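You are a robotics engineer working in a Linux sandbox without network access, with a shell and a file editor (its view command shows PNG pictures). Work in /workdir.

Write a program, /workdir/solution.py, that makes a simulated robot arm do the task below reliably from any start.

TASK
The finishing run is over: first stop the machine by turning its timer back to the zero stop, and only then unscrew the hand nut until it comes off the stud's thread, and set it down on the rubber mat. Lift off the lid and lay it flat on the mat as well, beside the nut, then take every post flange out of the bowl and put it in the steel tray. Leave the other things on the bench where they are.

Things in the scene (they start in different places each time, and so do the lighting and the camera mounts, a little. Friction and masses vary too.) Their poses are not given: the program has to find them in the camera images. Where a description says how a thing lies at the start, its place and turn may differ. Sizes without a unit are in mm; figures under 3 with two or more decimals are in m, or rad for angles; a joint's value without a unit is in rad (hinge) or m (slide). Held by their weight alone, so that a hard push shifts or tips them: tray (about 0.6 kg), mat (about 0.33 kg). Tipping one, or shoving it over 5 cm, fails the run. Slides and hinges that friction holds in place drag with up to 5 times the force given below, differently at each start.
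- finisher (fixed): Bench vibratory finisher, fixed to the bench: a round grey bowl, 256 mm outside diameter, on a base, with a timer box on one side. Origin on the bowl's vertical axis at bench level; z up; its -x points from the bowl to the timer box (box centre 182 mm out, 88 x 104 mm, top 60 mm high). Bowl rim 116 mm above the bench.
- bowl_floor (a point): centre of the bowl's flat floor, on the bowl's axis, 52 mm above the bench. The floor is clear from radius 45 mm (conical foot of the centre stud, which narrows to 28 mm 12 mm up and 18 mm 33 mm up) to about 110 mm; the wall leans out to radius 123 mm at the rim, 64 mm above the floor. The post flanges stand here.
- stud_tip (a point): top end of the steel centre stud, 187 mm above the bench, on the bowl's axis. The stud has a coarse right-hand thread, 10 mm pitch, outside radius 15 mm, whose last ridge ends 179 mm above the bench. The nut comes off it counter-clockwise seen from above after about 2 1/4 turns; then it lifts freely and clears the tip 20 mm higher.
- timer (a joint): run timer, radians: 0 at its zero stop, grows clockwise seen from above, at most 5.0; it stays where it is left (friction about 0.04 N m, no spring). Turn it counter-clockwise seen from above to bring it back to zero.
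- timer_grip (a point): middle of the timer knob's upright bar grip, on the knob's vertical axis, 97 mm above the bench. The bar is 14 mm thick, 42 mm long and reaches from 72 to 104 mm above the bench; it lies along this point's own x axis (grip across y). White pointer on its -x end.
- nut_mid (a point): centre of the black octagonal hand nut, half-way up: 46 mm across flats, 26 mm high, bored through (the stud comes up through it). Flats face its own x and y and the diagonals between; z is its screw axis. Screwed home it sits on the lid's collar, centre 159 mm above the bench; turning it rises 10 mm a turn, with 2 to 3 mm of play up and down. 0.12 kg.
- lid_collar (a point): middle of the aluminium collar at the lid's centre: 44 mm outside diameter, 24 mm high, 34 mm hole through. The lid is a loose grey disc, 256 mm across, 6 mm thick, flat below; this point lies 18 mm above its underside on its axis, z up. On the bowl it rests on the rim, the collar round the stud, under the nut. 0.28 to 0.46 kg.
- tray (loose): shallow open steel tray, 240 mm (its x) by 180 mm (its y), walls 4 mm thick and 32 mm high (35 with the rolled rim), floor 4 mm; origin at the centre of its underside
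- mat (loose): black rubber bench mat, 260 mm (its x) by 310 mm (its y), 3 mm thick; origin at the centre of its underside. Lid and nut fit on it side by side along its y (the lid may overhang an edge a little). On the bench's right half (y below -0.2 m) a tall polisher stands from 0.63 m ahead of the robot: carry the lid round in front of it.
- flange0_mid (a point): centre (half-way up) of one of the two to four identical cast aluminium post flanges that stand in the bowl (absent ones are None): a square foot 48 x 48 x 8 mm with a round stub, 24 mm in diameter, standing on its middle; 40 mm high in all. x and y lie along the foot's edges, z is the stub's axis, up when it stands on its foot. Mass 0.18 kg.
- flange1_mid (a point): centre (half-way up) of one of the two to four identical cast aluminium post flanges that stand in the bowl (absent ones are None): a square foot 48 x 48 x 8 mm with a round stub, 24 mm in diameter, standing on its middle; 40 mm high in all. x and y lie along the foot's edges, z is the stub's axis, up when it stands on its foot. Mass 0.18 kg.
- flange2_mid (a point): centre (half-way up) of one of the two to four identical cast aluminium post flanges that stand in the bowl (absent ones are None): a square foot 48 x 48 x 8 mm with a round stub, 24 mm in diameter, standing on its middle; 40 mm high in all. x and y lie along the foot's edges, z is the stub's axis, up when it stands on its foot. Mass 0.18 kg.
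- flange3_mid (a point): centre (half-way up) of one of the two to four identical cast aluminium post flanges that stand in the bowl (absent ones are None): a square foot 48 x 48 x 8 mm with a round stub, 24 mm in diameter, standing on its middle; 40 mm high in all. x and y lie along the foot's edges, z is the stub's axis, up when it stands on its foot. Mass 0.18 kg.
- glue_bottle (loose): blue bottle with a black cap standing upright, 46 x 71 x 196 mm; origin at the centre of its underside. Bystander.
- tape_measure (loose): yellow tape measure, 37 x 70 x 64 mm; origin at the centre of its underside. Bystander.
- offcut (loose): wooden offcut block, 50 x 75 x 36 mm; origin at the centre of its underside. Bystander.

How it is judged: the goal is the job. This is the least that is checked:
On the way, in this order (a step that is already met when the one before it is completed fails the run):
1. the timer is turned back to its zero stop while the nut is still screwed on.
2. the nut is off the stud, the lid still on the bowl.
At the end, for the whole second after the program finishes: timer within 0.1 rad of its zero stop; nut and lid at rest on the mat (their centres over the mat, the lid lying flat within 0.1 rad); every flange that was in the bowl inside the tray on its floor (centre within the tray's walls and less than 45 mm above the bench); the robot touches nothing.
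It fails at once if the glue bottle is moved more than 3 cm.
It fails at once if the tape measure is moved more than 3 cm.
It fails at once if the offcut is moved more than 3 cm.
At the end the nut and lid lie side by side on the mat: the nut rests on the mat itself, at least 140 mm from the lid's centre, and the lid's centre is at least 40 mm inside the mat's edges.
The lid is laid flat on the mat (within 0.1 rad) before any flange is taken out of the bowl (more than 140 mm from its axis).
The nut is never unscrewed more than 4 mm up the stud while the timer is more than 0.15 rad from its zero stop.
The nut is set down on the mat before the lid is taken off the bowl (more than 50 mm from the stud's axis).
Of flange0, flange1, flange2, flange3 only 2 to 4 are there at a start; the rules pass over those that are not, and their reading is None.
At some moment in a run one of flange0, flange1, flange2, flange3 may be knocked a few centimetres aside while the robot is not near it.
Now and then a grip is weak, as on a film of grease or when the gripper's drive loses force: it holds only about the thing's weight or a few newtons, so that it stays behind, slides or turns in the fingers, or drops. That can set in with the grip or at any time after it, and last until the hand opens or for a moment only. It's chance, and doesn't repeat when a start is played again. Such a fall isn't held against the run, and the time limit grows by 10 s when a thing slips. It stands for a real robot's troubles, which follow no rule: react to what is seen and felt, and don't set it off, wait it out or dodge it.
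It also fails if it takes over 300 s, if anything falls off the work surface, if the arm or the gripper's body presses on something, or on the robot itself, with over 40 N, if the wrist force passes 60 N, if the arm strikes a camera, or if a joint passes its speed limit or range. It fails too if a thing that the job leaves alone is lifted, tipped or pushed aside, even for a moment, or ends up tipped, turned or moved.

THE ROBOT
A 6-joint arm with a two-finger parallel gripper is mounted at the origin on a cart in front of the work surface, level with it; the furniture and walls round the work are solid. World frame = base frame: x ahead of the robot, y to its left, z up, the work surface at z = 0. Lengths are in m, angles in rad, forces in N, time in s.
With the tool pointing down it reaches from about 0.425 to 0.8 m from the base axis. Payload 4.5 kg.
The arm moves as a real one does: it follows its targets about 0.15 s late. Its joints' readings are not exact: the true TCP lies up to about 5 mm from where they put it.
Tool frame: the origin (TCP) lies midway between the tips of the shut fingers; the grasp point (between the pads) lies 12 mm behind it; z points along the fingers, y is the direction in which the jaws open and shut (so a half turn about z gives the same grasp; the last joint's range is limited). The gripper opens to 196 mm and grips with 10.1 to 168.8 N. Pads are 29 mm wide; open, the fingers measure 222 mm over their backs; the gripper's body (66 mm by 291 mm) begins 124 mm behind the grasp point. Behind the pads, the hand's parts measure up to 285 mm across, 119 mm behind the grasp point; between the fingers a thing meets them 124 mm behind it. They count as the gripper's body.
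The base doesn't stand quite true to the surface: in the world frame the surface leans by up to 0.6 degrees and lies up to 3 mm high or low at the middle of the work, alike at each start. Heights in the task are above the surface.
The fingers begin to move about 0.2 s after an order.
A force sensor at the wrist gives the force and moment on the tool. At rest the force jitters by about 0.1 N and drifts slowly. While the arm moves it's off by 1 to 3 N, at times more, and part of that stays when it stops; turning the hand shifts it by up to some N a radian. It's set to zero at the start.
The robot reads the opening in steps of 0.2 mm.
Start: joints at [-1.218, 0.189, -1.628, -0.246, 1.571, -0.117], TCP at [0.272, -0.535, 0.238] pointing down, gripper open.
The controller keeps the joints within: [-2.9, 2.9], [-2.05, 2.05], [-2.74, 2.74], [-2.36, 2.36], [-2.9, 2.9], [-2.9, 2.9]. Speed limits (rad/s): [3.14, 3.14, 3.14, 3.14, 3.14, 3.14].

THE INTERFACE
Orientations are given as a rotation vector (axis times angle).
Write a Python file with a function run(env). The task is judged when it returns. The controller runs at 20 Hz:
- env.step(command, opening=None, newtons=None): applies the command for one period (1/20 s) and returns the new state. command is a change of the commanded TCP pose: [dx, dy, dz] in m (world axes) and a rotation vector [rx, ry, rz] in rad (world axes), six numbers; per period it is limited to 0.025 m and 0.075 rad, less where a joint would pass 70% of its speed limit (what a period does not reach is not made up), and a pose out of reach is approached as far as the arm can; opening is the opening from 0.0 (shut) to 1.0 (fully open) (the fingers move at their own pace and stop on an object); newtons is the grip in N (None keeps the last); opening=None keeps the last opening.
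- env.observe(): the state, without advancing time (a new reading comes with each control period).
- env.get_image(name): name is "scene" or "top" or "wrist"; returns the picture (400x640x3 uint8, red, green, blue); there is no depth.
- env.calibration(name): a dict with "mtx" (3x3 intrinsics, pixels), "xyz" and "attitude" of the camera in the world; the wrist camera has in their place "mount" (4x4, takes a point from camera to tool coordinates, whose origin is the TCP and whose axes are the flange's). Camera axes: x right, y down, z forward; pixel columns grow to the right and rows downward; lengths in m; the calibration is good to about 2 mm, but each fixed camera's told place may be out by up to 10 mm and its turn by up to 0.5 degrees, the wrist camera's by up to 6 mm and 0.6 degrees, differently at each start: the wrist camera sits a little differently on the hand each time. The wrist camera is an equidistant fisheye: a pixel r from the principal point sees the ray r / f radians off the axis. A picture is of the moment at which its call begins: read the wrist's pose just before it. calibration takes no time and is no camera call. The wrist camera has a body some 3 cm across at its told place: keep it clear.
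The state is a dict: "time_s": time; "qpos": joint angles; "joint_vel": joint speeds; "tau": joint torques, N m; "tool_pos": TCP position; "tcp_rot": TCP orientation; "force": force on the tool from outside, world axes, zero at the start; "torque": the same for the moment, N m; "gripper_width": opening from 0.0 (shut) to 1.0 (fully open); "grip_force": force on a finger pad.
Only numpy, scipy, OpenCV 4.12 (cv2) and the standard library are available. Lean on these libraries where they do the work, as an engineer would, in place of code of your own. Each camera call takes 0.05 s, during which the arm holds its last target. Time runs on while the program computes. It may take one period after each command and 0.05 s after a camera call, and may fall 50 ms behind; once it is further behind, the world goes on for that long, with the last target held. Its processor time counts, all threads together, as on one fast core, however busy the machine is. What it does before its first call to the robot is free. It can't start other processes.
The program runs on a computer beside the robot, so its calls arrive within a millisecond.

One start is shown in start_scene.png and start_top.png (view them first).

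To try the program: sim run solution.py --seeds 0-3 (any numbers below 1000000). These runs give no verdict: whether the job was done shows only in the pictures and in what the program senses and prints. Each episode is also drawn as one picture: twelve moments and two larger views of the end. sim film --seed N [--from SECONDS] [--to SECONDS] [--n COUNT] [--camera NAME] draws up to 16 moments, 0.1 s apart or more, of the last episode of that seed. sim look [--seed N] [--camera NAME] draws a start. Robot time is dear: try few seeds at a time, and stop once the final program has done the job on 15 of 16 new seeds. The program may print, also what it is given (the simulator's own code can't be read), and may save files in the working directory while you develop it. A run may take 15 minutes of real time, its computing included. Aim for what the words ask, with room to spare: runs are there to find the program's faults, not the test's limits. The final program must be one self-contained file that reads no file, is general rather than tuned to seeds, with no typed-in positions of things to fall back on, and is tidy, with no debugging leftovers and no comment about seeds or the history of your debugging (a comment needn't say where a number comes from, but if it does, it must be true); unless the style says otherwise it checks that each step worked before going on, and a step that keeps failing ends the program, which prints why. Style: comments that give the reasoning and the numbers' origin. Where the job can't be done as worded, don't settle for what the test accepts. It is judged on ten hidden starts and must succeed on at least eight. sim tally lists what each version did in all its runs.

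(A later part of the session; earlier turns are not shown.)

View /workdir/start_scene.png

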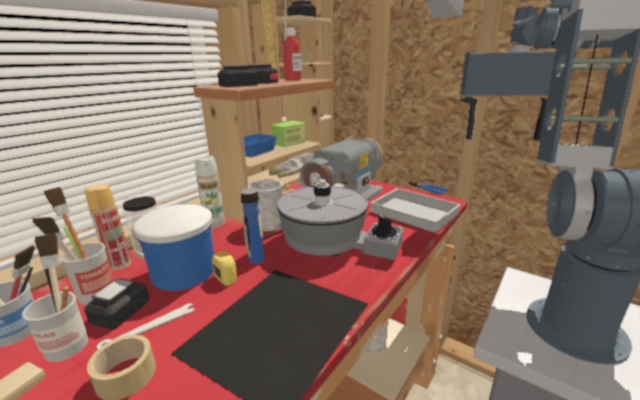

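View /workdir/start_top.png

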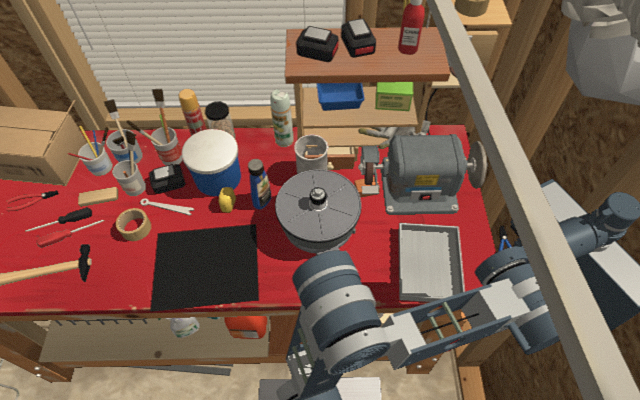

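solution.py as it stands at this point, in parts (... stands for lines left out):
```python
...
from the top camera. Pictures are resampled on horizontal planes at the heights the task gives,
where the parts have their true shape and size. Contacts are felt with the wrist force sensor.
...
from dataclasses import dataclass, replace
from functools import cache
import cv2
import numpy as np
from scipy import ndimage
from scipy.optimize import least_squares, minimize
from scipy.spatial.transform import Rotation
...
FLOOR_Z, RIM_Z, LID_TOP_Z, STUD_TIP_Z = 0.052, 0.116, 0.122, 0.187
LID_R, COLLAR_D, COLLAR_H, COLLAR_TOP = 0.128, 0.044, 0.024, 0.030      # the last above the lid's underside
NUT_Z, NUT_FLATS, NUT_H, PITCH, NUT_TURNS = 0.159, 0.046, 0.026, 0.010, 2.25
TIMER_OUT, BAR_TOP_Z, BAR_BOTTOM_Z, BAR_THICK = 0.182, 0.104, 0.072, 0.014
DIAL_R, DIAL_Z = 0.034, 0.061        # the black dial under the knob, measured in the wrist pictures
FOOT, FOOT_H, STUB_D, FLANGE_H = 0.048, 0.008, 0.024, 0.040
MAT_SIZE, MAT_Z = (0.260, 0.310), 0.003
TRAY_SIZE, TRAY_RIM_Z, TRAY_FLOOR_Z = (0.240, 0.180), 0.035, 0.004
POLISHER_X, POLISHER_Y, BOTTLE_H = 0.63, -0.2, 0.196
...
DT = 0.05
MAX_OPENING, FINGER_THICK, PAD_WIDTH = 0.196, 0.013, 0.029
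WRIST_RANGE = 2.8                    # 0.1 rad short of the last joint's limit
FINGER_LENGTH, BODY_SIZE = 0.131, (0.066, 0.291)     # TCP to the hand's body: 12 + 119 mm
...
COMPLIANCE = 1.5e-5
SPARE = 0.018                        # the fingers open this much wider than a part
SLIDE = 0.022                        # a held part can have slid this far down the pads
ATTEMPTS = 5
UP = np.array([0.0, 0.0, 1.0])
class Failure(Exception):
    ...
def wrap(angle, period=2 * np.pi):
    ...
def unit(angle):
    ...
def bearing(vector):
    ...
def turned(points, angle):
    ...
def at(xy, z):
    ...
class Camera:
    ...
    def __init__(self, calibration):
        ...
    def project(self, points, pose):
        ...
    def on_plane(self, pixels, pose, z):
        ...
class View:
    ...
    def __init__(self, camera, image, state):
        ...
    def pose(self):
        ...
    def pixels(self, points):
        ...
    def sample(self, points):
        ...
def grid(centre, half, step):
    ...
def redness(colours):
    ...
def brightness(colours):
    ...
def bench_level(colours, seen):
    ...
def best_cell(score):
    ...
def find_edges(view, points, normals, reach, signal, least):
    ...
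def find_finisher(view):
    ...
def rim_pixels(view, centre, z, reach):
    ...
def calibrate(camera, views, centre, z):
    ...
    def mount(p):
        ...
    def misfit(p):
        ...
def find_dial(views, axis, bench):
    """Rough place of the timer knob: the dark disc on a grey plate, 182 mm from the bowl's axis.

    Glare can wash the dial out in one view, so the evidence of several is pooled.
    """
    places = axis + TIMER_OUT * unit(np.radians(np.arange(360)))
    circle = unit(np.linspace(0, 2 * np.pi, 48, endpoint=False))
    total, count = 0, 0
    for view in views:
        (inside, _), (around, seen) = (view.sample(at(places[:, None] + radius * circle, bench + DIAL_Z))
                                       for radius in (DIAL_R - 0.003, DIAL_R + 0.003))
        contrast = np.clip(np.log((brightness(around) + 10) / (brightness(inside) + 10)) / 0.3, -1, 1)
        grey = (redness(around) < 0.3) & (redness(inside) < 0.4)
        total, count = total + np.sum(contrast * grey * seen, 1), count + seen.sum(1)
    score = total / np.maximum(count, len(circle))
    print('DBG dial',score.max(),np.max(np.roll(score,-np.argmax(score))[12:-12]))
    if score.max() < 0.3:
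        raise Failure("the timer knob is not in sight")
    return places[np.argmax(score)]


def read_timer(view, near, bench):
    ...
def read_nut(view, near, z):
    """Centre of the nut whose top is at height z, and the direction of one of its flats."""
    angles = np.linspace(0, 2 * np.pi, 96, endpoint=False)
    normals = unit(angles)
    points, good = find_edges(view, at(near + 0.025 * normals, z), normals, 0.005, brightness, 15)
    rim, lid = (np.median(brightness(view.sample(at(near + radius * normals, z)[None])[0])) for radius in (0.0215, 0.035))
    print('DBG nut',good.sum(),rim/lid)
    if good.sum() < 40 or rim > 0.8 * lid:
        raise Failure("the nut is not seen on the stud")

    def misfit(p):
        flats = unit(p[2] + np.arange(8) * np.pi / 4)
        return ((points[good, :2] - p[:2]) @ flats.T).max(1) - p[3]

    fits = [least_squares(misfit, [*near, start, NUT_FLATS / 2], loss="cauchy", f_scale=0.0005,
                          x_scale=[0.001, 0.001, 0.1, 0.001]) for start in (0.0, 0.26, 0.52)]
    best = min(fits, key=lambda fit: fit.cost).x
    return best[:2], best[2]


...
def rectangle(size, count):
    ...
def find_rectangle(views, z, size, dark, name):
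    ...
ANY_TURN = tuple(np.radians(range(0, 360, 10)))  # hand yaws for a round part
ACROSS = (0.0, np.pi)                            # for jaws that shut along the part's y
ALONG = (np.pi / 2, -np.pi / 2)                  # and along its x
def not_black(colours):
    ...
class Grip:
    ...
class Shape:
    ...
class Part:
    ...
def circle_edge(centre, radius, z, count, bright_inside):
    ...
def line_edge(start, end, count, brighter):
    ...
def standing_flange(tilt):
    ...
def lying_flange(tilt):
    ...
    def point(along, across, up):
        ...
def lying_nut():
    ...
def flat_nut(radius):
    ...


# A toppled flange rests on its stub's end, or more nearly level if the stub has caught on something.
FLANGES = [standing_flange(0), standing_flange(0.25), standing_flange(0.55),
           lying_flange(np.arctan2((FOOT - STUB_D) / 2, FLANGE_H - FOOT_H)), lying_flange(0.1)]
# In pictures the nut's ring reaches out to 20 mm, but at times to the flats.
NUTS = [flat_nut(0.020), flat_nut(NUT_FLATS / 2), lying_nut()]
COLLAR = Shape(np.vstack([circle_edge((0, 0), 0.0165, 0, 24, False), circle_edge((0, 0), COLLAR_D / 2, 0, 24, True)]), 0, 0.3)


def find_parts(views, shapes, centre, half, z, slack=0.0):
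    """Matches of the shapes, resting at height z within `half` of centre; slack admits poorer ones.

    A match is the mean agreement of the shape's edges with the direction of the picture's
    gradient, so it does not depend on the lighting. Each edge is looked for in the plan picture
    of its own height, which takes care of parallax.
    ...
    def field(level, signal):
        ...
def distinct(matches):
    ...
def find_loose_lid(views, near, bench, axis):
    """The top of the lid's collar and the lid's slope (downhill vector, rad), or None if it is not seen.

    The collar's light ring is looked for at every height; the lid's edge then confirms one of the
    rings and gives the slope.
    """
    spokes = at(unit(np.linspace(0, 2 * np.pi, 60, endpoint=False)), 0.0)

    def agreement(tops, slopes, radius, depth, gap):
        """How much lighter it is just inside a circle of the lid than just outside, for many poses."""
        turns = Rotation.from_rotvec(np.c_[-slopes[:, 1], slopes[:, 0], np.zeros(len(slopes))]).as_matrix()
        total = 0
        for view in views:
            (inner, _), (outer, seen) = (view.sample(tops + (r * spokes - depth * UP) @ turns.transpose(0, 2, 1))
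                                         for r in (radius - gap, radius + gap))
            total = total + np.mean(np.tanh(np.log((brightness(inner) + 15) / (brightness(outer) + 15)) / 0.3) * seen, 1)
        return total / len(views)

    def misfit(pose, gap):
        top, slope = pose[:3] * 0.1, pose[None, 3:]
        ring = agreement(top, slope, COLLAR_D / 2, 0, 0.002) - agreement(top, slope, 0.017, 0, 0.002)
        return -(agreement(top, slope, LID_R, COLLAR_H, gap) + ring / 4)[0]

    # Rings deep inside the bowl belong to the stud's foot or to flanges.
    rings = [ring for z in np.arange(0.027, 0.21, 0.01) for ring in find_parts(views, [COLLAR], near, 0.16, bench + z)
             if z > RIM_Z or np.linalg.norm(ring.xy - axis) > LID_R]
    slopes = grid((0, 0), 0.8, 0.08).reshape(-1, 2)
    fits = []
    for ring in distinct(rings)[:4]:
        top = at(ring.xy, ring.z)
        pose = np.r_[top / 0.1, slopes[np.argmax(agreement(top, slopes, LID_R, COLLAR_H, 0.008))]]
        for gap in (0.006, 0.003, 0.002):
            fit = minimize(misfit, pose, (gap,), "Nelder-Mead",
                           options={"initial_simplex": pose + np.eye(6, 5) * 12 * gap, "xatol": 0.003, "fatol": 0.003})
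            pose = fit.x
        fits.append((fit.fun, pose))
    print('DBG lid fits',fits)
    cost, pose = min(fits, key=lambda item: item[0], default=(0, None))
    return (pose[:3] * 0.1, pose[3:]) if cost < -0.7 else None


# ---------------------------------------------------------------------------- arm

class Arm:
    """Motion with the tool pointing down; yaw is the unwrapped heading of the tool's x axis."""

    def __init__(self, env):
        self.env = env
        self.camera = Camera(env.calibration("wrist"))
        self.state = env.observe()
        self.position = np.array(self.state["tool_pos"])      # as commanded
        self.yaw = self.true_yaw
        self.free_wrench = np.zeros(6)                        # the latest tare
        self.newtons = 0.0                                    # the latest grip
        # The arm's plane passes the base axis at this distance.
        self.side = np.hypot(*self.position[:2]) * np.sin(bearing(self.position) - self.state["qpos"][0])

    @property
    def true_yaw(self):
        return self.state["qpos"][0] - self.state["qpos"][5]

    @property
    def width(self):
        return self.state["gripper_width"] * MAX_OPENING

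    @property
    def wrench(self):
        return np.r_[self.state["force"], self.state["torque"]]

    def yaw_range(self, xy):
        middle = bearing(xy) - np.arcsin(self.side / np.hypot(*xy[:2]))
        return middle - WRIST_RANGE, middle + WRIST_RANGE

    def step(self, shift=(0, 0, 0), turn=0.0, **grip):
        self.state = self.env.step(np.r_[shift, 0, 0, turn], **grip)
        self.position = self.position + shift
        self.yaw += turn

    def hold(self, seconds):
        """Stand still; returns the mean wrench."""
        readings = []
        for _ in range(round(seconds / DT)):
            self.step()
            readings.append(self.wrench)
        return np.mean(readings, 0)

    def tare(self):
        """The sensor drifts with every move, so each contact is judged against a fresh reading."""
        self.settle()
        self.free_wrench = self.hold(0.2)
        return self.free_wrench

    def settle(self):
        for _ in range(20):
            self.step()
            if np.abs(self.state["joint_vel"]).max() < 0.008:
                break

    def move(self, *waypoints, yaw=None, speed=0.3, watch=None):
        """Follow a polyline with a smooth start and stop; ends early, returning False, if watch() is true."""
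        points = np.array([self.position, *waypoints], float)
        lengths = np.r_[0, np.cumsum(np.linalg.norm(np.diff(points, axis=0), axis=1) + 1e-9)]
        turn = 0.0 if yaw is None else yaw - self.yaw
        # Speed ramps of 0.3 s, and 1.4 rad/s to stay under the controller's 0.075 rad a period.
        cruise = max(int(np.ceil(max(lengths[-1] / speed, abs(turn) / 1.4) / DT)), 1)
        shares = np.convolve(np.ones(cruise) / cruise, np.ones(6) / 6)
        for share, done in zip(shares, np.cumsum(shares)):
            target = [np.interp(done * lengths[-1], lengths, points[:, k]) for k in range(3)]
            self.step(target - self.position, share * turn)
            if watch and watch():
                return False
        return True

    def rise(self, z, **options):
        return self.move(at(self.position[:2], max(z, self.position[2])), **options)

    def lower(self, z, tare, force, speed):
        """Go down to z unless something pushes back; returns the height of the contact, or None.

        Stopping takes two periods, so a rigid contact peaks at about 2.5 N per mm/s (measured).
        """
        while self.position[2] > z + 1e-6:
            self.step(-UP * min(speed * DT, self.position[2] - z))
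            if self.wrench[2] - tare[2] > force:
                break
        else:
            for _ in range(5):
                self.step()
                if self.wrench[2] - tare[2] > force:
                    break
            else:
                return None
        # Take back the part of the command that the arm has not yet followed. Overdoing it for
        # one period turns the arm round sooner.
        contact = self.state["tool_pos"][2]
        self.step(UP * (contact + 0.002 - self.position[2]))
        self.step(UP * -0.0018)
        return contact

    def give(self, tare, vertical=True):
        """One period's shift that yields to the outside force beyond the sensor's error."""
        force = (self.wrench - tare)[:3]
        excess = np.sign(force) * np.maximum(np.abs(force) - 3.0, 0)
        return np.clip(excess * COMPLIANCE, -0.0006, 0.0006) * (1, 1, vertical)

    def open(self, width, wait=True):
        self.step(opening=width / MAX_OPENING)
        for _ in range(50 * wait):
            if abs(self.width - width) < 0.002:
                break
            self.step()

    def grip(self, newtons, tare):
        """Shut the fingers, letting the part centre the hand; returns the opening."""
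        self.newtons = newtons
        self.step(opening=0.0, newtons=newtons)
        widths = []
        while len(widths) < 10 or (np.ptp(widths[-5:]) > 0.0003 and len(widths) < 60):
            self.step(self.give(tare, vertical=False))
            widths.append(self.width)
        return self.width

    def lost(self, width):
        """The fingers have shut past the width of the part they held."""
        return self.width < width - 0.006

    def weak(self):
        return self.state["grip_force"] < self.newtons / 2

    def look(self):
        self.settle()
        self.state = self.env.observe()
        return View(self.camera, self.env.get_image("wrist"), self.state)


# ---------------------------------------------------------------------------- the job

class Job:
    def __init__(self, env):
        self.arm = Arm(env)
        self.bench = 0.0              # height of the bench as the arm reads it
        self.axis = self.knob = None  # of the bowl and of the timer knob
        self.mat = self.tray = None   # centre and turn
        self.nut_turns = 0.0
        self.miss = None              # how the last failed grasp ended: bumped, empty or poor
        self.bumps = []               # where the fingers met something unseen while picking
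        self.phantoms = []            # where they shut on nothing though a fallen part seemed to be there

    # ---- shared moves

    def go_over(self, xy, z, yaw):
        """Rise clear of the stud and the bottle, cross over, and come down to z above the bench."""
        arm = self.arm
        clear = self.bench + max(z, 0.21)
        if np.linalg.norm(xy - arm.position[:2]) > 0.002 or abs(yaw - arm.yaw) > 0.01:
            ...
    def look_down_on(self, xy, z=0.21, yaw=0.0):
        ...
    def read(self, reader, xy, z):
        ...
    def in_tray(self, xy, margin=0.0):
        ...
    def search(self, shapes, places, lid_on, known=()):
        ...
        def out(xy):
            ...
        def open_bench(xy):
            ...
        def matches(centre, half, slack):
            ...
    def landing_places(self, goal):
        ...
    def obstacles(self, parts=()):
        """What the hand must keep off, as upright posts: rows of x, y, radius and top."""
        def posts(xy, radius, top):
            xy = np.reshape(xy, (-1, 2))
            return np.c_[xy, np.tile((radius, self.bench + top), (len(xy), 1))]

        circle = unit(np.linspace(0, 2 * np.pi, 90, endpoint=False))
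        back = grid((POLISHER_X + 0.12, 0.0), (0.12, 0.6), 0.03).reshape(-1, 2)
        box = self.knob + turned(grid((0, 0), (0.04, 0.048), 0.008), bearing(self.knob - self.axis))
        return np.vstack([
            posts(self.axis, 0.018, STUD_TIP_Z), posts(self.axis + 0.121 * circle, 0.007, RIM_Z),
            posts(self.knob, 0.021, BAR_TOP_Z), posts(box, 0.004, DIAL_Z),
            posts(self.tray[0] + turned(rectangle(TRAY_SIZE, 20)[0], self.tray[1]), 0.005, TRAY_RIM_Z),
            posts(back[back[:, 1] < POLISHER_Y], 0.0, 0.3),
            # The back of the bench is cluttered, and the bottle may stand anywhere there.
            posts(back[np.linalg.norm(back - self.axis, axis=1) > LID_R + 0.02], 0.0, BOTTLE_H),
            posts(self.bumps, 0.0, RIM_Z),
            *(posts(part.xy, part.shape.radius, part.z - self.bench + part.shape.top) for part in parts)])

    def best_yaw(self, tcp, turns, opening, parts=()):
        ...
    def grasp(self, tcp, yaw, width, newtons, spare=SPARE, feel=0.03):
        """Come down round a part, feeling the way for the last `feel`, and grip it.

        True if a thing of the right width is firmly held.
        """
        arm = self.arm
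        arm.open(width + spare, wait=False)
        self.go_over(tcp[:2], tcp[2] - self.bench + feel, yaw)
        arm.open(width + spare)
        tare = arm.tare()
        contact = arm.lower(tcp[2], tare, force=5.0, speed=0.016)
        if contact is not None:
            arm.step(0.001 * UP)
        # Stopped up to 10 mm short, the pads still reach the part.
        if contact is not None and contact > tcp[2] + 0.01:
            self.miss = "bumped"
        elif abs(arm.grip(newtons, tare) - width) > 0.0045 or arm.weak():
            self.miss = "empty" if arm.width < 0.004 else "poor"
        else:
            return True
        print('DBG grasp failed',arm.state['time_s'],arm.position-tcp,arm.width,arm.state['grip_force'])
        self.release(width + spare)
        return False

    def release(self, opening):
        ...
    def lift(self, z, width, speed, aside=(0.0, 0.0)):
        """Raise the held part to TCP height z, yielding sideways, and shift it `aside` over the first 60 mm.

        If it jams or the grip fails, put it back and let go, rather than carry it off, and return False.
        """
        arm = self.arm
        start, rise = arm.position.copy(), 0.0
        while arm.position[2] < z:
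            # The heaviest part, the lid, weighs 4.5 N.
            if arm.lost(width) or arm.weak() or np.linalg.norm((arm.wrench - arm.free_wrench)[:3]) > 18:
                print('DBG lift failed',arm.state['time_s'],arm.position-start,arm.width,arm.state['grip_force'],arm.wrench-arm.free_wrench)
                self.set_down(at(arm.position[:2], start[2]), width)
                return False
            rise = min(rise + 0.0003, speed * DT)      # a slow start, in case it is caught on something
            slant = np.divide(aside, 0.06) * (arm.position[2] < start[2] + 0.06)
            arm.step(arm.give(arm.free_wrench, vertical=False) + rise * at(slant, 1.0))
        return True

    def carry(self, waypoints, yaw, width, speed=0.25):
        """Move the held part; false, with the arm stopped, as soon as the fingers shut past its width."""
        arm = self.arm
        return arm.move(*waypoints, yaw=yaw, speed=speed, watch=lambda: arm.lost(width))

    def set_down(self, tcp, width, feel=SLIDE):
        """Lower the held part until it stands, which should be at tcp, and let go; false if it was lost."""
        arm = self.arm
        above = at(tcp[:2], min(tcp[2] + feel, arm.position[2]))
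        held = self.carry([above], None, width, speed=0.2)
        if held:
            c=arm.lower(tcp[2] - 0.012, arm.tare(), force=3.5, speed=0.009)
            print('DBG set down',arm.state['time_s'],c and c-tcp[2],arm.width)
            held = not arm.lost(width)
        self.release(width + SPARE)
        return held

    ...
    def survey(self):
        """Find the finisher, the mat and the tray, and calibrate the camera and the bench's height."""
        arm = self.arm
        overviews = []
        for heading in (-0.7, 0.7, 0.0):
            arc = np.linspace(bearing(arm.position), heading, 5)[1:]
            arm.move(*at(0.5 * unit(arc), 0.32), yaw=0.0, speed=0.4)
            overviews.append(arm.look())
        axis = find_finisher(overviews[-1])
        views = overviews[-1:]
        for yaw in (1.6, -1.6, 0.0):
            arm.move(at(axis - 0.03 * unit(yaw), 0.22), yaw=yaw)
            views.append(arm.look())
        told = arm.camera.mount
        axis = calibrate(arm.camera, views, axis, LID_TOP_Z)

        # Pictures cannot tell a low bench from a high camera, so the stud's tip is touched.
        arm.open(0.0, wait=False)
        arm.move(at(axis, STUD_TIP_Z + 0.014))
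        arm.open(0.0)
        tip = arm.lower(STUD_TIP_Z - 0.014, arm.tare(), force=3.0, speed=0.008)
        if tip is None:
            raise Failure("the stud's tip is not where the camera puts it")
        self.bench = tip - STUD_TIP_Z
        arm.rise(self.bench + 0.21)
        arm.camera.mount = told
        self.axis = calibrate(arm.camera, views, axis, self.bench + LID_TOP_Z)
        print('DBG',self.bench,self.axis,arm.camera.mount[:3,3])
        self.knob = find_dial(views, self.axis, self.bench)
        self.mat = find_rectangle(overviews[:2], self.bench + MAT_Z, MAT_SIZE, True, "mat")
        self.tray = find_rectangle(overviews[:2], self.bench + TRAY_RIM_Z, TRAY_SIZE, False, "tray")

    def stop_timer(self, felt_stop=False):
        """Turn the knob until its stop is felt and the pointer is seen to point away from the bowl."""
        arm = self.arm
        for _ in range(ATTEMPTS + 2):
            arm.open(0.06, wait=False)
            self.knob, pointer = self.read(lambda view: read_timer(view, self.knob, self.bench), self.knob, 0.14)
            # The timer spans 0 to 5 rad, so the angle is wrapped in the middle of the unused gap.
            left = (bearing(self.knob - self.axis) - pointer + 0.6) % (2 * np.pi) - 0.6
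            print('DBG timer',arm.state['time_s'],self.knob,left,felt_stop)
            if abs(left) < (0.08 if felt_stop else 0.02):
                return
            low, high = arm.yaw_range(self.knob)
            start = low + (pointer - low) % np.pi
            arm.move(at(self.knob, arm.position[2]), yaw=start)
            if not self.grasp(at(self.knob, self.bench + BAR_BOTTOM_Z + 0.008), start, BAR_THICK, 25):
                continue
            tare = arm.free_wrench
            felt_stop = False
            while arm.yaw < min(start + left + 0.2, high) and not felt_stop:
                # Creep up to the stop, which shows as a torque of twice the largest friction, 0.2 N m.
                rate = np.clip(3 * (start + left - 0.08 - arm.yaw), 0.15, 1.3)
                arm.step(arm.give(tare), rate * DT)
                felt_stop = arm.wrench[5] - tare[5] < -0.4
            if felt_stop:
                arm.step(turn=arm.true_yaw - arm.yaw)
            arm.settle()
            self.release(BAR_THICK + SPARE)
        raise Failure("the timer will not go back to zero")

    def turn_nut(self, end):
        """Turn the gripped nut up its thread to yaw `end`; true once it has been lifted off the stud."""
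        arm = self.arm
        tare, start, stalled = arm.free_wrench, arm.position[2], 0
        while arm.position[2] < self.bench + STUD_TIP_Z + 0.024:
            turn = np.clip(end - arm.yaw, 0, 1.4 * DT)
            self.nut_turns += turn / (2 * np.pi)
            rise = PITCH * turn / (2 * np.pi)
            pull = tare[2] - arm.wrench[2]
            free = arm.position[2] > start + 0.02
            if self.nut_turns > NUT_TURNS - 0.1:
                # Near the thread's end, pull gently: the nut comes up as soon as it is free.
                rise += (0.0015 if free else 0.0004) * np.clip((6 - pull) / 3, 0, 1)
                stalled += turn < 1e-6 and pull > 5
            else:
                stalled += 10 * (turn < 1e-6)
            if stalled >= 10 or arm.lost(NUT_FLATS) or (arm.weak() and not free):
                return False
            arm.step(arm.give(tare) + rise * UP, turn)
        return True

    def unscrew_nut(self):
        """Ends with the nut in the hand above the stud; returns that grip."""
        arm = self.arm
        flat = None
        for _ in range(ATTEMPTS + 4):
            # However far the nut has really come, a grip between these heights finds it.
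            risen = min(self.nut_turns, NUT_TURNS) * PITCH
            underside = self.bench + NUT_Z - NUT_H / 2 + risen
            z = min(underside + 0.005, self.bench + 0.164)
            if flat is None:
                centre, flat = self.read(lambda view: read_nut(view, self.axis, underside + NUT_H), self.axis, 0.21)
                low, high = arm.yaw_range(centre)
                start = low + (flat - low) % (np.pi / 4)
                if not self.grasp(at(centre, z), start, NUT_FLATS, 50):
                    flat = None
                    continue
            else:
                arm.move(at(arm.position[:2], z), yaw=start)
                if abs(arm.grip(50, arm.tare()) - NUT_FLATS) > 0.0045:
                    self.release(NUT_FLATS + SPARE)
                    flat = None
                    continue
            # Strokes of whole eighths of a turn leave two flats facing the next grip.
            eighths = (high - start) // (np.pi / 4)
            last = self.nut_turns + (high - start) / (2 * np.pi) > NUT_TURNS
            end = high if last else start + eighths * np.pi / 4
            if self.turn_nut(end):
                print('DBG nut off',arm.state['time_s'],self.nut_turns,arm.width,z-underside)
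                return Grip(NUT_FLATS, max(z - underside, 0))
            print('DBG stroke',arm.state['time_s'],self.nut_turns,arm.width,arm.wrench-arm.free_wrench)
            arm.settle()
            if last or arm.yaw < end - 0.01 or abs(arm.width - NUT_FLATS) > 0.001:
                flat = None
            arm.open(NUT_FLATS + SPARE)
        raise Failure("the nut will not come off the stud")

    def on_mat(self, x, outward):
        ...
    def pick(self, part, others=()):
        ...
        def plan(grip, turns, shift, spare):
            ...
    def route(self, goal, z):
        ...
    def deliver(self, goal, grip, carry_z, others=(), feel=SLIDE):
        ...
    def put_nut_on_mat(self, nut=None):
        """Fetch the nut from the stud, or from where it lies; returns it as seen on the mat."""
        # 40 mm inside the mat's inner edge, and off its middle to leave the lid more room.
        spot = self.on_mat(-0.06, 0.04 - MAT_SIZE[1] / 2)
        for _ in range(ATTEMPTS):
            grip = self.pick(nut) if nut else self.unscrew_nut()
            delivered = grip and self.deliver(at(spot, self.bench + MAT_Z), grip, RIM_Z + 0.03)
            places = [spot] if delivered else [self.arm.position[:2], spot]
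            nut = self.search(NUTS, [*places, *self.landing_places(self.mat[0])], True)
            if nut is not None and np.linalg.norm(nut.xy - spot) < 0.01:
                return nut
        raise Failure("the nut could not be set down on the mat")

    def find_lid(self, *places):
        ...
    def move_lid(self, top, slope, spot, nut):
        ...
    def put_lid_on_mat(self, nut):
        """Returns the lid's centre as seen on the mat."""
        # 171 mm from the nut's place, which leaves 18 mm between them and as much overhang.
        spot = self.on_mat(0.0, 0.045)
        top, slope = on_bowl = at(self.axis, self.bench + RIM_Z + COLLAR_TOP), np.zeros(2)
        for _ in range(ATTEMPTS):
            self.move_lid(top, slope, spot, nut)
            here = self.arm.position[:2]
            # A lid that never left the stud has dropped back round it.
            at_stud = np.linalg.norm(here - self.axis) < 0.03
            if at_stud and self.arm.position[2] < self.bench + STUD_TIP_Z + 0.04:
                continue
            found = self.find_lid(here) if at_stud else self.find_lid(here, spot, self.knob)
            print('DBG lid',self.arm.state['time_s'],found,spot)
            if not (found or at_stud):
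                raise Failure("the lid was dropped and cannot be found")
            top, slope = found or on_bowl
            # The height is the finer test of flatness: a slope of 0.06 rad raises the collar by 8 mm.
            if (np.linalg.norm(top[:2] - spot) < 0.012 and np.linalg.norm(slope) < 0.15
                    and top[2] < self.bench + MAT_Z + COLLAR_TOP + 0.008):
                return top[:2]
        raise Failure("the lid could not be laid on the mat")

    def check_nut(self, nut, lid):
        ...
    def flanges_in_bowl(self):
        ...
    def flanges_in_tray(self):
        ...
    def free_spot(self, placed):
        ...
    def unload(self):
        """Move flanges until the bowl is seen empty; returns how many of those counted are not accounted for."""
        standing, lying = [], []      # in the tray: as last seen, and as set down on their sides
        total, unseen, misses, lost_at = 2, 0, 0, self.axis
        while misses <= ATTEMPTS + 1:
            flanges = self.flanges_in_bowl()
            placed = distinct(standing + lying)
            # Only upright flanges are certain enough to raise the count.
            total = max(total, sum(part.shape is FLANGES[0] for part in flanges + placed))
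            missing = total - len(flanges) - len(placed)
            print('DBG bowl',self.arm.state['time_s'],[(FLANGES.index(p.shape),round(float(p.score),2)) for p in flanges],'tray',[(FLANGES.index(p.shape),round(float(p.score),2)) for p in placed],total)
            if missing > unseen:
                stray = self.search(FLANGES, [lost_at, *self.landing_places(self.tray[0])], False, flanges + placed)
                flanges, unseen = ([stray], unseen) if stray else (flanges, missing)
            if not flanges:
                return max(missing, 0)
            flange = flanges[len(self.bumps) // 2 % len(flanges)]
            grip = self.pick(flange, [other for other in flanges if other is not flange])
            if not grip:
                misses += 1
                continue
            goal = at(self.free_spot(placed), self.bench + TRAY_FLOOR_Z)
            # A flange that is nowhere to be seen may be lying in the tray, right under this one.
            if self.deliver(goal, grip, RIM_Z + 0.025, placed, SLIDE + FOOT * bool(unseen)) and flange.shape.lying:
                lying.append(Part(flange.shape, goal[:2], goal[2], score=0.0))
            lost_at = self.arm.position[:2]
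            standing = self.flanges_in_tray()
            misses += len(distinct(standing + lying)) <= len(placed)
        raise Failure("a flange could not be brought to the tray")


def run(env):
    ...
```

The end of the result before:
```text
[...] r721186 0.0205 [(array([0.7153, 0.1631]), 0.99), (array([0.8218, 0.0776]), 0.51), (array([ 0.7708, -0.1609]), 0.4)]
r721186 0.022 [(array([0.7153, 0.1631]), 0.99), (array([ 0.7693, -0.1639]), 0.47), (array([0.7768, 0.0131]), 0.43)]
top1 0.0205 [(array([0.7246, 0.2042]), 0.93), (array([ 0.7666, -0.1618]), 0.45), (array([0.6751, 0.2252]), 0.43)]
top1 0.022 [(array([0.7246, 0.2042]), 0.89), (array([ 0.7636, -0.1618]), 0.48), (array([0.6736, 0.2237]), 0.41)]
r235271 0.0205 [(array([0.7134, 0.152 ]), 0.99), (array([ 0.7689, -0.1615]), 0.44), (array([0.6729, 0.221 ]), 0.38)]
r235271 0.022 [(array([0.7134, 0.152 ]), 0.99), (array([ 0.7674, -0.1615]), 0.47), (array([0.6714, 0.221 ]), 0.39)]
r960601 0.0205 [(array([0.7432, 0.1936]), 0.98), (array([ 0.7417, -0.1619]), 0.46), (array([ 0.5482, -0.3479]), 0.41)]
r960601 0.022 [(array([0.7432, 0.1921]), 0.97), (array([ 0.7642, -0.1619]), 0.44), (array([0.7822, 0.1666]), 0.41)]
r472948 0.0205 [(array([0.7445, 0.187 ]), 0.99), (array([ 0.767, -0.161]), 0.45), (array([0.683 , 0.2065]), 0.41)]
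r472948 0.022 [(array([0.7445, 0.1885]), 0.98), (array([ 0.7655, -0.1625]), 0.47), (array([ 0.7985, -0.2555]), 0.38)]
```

```bash
cd /workdir; python3 - <<'E'
import re
def sub(s,a,b):
    assert a in s,a
    return s.replace(a,b)
s=open('src/c_parts.py').read()
s=sub(s,"COLLAR = Shape(np.vstack([circle_edge((0, 0), 0.0165, 0, 24, False), circle_edge((0, 0), COLLAR_D / 2, 0, 24, True)]), 0, 0.3)",
'''COLLAR = Shape(np.vstack([circle_edge((0, 0), 0.0165, 0, 24, False),
                          circle_edge((0, 0), COLLAR_D / 2, 0, 24, True)]), 0, 0.3)
BOTTLE_CAP = Shape(circle_edge((0, 0), 0.021, 0, 32, True), 0, 0.7)      # radius measured in pictures''')
open('src/c_parts.py','w').write(s)
s=open('src/e_job.py').read()
s=sub(s,'''        back = grid((POLISHER_X + 0.12, 0.0), (0.12, 0.6), 0.03).reshape(-1, 2)
''','''        back = grid((POLISHER_X + 0.12, 0.0), (0.12, 0.6), 0.024).reshape(-1, 2)
        # The back of the bench is cluttered, in the pictures from 70 mm behind the polisher's front.
        # If the bottle was not seen, the strip before that is avoided too.
        clutter = back[(np.linalg.norm(back - self.axis, axis=1) > LID_R + 0.02)
                       & (back[:, 0] > POLISHER_X + (0.07 if self.bottle else -0.01))]
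''')
s=sub(s,'''            # The back of the bench is cluttered, and the bottle may stand anywhere there.
            posts(back[np.linalg.norm(back - self.axis, axis=1) > LID_R + 0.02], 0.0, BOTTLE_H),
            posts(self.bumps''','''            posts(clutter, 0.0, BOTTLE_H), posts(self.bottle, 0.036, BOTTLE_H),
            posts(self.bumps''')
s=sub(s,"        self.nut_turns = 0.0\n","        self.bottle = []              # its place, if seen\n        self.nut_turns = 0.0\n")
s=sub(s,'''False, "tray")
''','''False, "tray")
        caps = find_parts(overviews[1:2] + views, [BOTTLE_CAP], self.axis, (0.2, 0.35), self.bench + BOTTLE_H)
        self.bottle = [cap.xy for cap in distinct(caps) if np.linalg.norm(cap.xy - self.axis) > LID_R]
''')
s=sub(s,'''                centre, flat = self.read(lambda view: read_nut(view, self.axis, underside + NUT_H), self.axis, 0.21)
''','''                try:
                    centre, flat = self.read(lambda view: read_nut(view, self.axis, underside + NUT_H), self.axis, 0.21)
                except Failure:
                    return None
''')
s=sub(s,'"""Ends with the nut in the hand above the stud; returns that grip."""','"""Ends with the nut in the hand above the stud and returns that grip; None if it is not on the stud."""')
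s=sub(s,'''            grip = self.pick(nut) if nut else self.unscrew_nut()
''','''            grip = self.pick(nut) if nut else self.unscrew_nut()
            not_on_stud = not (nut or grip)
''')
s=sub(s,'''            if nut is not None and np.linalg.norm(nut.xy - spot) < 0.01:
                return nut
''','''            if nut and np.linalg.norm(nut.xy - spot) < 0.01:
                self.say("the nut is on the mat")
                return nut
            if not nut and not_on_stud:
                raise Failure("the nut is neither on the stud nor in sight on the bench")
''')
s=sub(s,'''    # ---- shared moves
''','''    def say(self, message):
        print(f"{self.arm.state['time_s']:5.1f} s  {message}")

    # ---- shared moves
''')
s=sub(s,"        print('DBG grasp failed'",'''        self.say(f"grasp failed ({self.miss}, {arm.width * 1000:.0f} mm, {arm.state['grip_force']:.0f} N)")\n        print('DBG grasp failed\'''')
s=sub(s,"                print('DBG lift failed'",'''                self.say(f"lift given up (grip {arm.width * 1000:.0f} mm, {arm.state['grip_force']:.0f} N)")\n                print('DBG lift failed\'''')
s=sub(s,'''        return arm.move(*waypoints, yaw=yaw, speed=speed, watch=lambda: arm.lost(width))
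''','''        held = arm.move(*waypoints, yaw=yaw, speed=speed, watch=lambda: arm.lost(width))
        if not held:
            self.say("the part slipped out of the fingers")
        return held
''')
s=sub(s,'''            c=arm.lower(tcp[2] - 0.012, arm.tare(), force=3.5, speed=0.009)
            print('DBG set down',arm.state['time_s'],c and c-tcp[2],arm.width)
''','''            # The bench's lean and the arm's error shift the contact by up to about 6 mm.
            arm.lower(tcp[2] - 0.012, arm.tare(), force=3.5, speed=0.009)
''')
s=sub(s,'''else 0.02):
                return
''','''else 0.02):
                self.say(f"the timer is at its stop (pointer at {left:+.2f} rad)")
                return
''')
s=sub(s,'''                return top[:2]
''','''                self.say("the lid lies flat on the mat")
                return top[:2]
''')
s=sub(s,'''            if missing > unseen:
''','''            self.say(f"{len(flanges)} flanges in the bowl, {len(placed)} in the tray")
            if missing > unseen:
''')
s=sub(s,'''            if stalled >= 10 or arm.lost(NUT_FLATS) or (arm.weak() and not free):
                return False
''','''            if arm.lost(NUT_FLATS) or (arm.weak() and not free):
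                self.say("the grip on the nut failed")
                return False
            if blocked >= 10:
                return False
''').replace("stalled += turn < 1e-6 and pull > 5","blocked += turn < 1e-6 and pull > 5").replace('''            else:
                stalled += 10 * (turn < 1e-6)
''','''            elif turn < 1e-6:
                return False
''').replace("tare, start, stalled","tare, start, blocked")
s=sub(s,"# However far the nut has really come, a grip between these heights finds it.","# The TCP stays below 164 mm, where the pads find the nut however far it has really come.")
open('src/e_job.py','w').write(s)
E
cat > mk.sh <<'E'
cat src/[a-y]_*.py > full.py; grep -v "print('DBG" full.py > solution.py; cat full.py src/z_dev.py > dev.py
E
sed -i 's/cat solution.py/cat full.py/' f.sh; sh mk.sh; awk 'length>120{print FILENAME": "FNR": "$0}' solution.py; wc -l solution.py; sim run dev.py --seeds 20,23,16,28 | grep -v 'stroke\|lid fits\|DBG search\|DBG nut off' | cut -c1-170
```

```text
solution.py: 278:     rim, lid = (np.median(brightness(view.sample(at(near + radius * normals, z)[None])[0])) for radius in (0.0215, 0.035))
solution.py: 316:                         for mask, kernel in ((material, body / body.sum()), (red, ring / ring.sum() - body / body.sum())))
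solution.py: 394:                        *(circle_edge((x, y), 0.003, FOOT_H, 6, False) for x in (-0.017, 0.017) for y in (-0.017, 0.017))])
solution.py: 512:             total = total + np.mean(np.tanh(np.log((brightness(inner) + 15) / (brightness(outer) + 15)) / 0.3) * seen, 1)
solution.py: 1034:             return [at(self.axis + 0.055 * unit(way_out), start[2]), at(self.axis + 0.11 * unit(way_out), z), gate, at(goal, z)]
1205 solution.py
seed 20: ran (151.32 s, 2.47 s of it while the program computed)
  peaks (forces smoothed over 0.04 s; joint_speed as a share of its limit): {'wrist_N': 15.56, 'joint_speed': 0.55}
  printed:
    REC r406820
    DBG -0.004239671036562559 [ 0.606  -0.0039] [ 0.0771 -0.0156 -0.2441]
    DBG dial 0.9285142198741008 0.1414983712943496
    DBG mat 1.6188297 63 [ 0.4682 -0.3347 -0.0549]
    DBG tray 1.8420005 80 [0.4975 0.292  0.2307]
    DBG timer 19.3333 [ 0.4245 -0.0069] 1.9919546395540415 False
    DBG timer 30.7333 [ 0.4244 -0.007 ] 0.011484140103222185 True
     30.7 s  the timer is at its stop (pointer at +0.01 rad)
    DBG nut 96 0.39387032
     70.4 s  the nut is on the mat
    DBG lid 88.2333 (array([ 0.4678, -0.3797,  0.0317]), array([ 0.0099, -0.0015])) [ 0.4657 -0.3796]
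     88.2 s  the lid lies flat on the mat
    DBG bowl 92.1417 [(0, 0.97), (0, 0.95)] tray [] 2
     92.1 s  2 flanges in the bowl, 0 in the tray
    DBG pick 92.1417 [ 0.549  -0.0624] 0.04776032896343744 0.96972984 0.8290313946973065 0.005 [0. 0.] 0.024
    DBG bowl 109.7417 [(0, 0.95)] tray [(0, 0.77)] 2
    109.7 s  1 flanges in the bowl, 1 in the tray
    DBG pick 109.7417 [0.6615 0.0516] 0.04776032896343744 0.947369 0.7417649320975896 0.005 [0. 0.] 0.024
    115.2 s  grasp failed (poor, 24 mm, 7 N)
    DBG grasp failed 115.25 [0. 0. 0.] 0.023623735368956744 7.063980996608734
    DBG bowl 118.0 [(0, 0.96)] tray [(0, 0.77)] 2
    118.0 s  1 flanges in the bowl, 1 in the tray
    DBG pick 118.0 [0.6615 0.0516] 0.04776032896343744 0.9561011 0.7417649320975896 0.005 [0. 0.] 0.024
    123.7 s  lift given up (grip 23 mm, 25 N)
    DBG lift failed 123.6833 [0.     0.     0.0108] 0.02324270737913486 25.113651752471924 [ 0.2435 -0.2569 -1.7606 -0.0479 -0.0175  0.008 ]
    DBG bowl 130.4 [(0, 0.94)] tray [(0, 0.77)] 2
    130.4 s  1 flanges in the bowl, 1 in the tray
    DBG pick 130.4 [0.6615 0.0516] 0.04776032896343744 0.94433427 0.7417649320975896 0.005 [0. 0.] 0.024
    DBG bowl 147.6833 [] tray [(0, 0.79), (0, 0.77)] 2
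    147.7 s  0 flanges in the bowl, 2 in the tray
    DBG timer 149.8917 [ 0.4244 -0.007 ] -0.00699216465726149 True
    149.9 s  the timer is at its stop (pointer at -0.01 rad)
    Done.
seed 23: ran (187.8 s, 2.85 s of it while the program computed)
  peaks (forces smoothed over 0.04 s; joint_speed as a share of its limit): {'wrist_N': 16.7, 'joint_speed': 0.54}
  printed:
    REC r760197
    DBG -0.004151792020021916 [ 0.611  -0.0185] [ 0.0792 -0.0155 -0.2415]
    DBG dial 0.9376118027161215 0.16901609092760997
    DBG mat 1.6517729 66 [ 0.4613 -0.3308  0.0307]
    DBG tray 1.8013433 80 [0.4887 0.3118 0.119 ]
    DBG timer 19.4167 [ 0.4474 -0.097 ] 4.269683767222263 False
    DBG timer 31.4167 [ 0.4473 -0.097 ] 1.1587640584782375 False
    DBG timer 41.7167 [ 0.4473 -0.097 ] -0.0028308854386840387 True
     41.7 s  the timer is at its stop (pointer at -0.00 rad)
    DBG nut 96 0.2993463
     81.4 s  the nut is on the mat
    DBG lid 99.2167 (array([ 0.4645, -0.3746,  0.031 ]), array([-0.002 , -0.0039])) [ 0.4627 -0.3758]
     99.2 s  the lid lies flat on the mat
    DBG bowl 103.125 [(0, 0.97), (0, 0.94), (0, 0.91), (0, 0.87)] tray [] 4
    103.1 s  4 flanges in the bowl, 0 in the tray
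    DBG pick 103.125 [0.6395 0.0535] 0.04784820797997808 0.96616054 1.2217304763960306 0.005 [0. 0.] 0.024
    DBG bowl 121.2417 [(0, 0.95), (0, 0.91), (0, 0.87)] tray [(0, 0.91)] 4
    121.2 s  3 flanges in the bowl, 1 in the tray
    DBG pick 121.2417 [ 0.647 -0.089] 0.04784820797997808 0.9457688 -1.0908307824964565 0.005 [0. 0.] 0.024
    DBG bowl 139.7917 [(0, 0.9), (0, 0.87)] tray [(0, 0.92), (0, 0.91)] 4
    139.8 s  2 flanges in the bowl, 2 in the tray
    DBG pick 139.7917 [ 0.5825 -0.092 ] 0.04784820797997808 0.8992208 1.1780972450961724 0.005 [0. 0.] 0.024
    DBG bowl 158.6 [(0, 0.87)] tray [(0, 0.93), (0, 0.91), (0, 0.91)] 4
    158.6 s  1 flanges in the bowl, 3 in the tray
    DBG pick 158.6 [0.5375 0.0055] 0.04784820797997808 0.86934793 -0.3490658503988673 0.005 [0. 0.] 0.024
    163.9 s  grasp failed (poor, 24 mm, 4 N)
    DBG grasp failed 163.875 [0. 0. 0.] 0.023814249363867685 3.8846852257847786
    DBG bowl 166.375 [(0, 0.87)] tray [(0, 0.93), (0, 0.91), (0, 0.91)] 4
    166.4 s  1 flanges in the bowl, 3 in the tray
    DBG pick 166.375 [0.5375 0.0055] 0.04784820797997808 0.86735815 -0.3490658503988673 0.005 [0. 0.] 0.024
    DBG bowl 184.1833 [] tray [(0, 0.93), (0, 0.91), (0, 0.91), (0, 0.88)] 4
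    184.2 s  0 flanges in the bowl, 4 in the tray
    DBG timer 186.35 [ 0.4473 -0.097 ] 0.009983882529600141 True
    186.3 s  the timer is at its stop (pointer at +0.01 rad)
    Done.
seed 16: ran (161.27 s, 2.17 s of it while the program computed)
  peaks (forces smoothed over 0.04 s; joint_speed as a share of its limit): {'wrist_N': 11.59, 'joint_speed': 0.61}
  printed:
    REC r251008
    DBG -0.004285864764336289 [ 0.6147 -0.006 ] [ 0.081  -0.0138 -0.2433]
    DBG dial 0.9154075447839635 0.2293069924518561
    DBG mat 1.9675245 80 [0.5111 0.2653 0.0302]
    DBG tray 1.6460595 60 [ 0.4637 -0.3281  0.1688]
    DBG timer 19.3583 [0.435  0.0219] 3.185083165400047 False
    DBG timer 31.2083 [0.4351 0.0219] 0.29238174149445983 False
    DBG timer 40.2083 [0.435  0.0219] 0.004124663683971352 True
     40.2 s  the timer is at its stop (pointer at +0.00 rad)
    DBG nut 96 0.48574713
     47.8 s  grasp failed (poor, 46 mm, 9 N)
    DBG grasp failed 47.8083 [0. 0. 0.] 0.0459138727735369 9.018844664096832
    DBG nut 96 0.48809424
     90.1 s  the nut is on the mat
    DBG lid 108.1833 (array([0.5111, 0.3099, 0.0267]), array([0.0202, 0.0184])) [0.5097 0.3103]
    108.2 s  the lid lies flat on the mat
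    DBG bowl 112.0583 [(0, 0.9), (0, 0.87)] tray [] 2
    112.1 s  2 flanges in the bowl, 0 in the tray
    DBG pick 112.0583 [ 0.6627 -0.072 ] 0.04771413523566371 0.90422827 -0.959931088596881 0.005 [0. 0.] 0.024
    117.8 s  grasp failed (poor, 24 mm, 4 N)
    DBG grasp failed 117.8 [0. 0. 0.] 0.023814249363867685 3.884611800312996
    DBG bowl 120.75 [(0, 0.91), (0, 0.85)] tray [] 2
    120.8 s  2 flanges in the bowl, 0 in the tray
    DBG pick 120.75 [ 0.6612 -0.072 ] 0.04771413523566371 0.9086554 -0.9599310885968815 0.005 [0. 0.] 0.024
    DBG bowl 137.7 [(0, 0.85)] tray [(0, 0.71)] 2
    137.7 s  1 flanges in the bowl, 1 in the tray
    DBG pick 137.7 [ 0.5517 -0.0555] 0.04771413523566371 0.85361403 0.6544984694978733 0.005 [0. 0.] 0.024
    DBG bowl 157.65 [] tray [(0, 0.74), (0, 0.71)] 2
    157.7 s  0 flanges in the bowl, 2 in the tray
    DBG timer 159.8583 [0.435  0.0219] 0.007638683771873378 True
    159.9 s  the timer is at its stop (pointer at +0.01 rad)
    Done.
seed 28: ran (146.95 s, 1.95 s of it while the program computed)
  peaks (forces smoothed over 0.04 s; joint_speed as a share of its limit): {'wrist_N': 35.07, 'joint_speed': 0.6}
  printed:
    REC r389261
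    DBG -0.004614688954411861 [0.6234 0.0257] [ 0.0769 -0.011  -0.2478]
    DBG dial 0.9280218108882748 0.1643955371131195
    DBG mat 1.595257 66 [0.4683 0.3244 0.0523]
    DBG tray 1.6692202 64 [ 0.4693 -0.3279  0.2124]
    DBG timer 19.4083 [0.4612 0.1072] 3.3506810496589527 False
    DBG timer 32.8083 [0.4612 0.1073] 0.020101074002594643 True
     32.8 s  the timer is at its stop (pointer at +0.02 rad)
    DBG nut 96 0.3572467
    DBG nut 96 0.35765898
     83.8 s  the nut is on the mat
    DBG lid 102.1083 (array([0.4669, 0.3687, 0.0253]), array([-0.0058,  0.0154])) [0.4659 0.3693]
    102.1 s  the lid lies flat on the mat
    DBG bowl 106.1583 [(0, 0.97), (0, 0.9)] tray [] 2
    106.2 s  2 flanges in the bowl, 0 in the tray
    DBG pick 106.1583 [0.6009 0.0992] 0.04738531104558814 0.9653265 -1.2217304763960306 0.005 [0. 0.] 0.024
    DBG bowl 123.9667 [(0, 0.9)] tray [(0, 0.8)] 2
    124.0 s  1 flanges in the bowl, 1 in the tray
    DBG pick 123.9667 [ 0.6294 -0.0538] 0.04738531104558814 0.90205747 -1.5707963267948966 0.005 [0. 0.] 0.024
    DBG bowl 143.35 [] tray [(0, 0.8), (0, 0.8)] 2
    143.3 s  0 flanges in the bowl, 2 in the tray
    DBG timer 145.55 [0.4613 0.1073] 0.02057778565517765 True
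    145.6 s  the timer is at its stop (pointer at +0.02 rad)
    Done.
seed 16 drawn, picture: /workdir/pics/film_31_16.png
seed 20 drawn, picture: /workdir/pics/film_31_20.png
seed 23 drawn, picture: /workdir/pics/film_31_23.png
seed 28 drawn, picture: /workdir/pics/film_31_28.png
4 run
```

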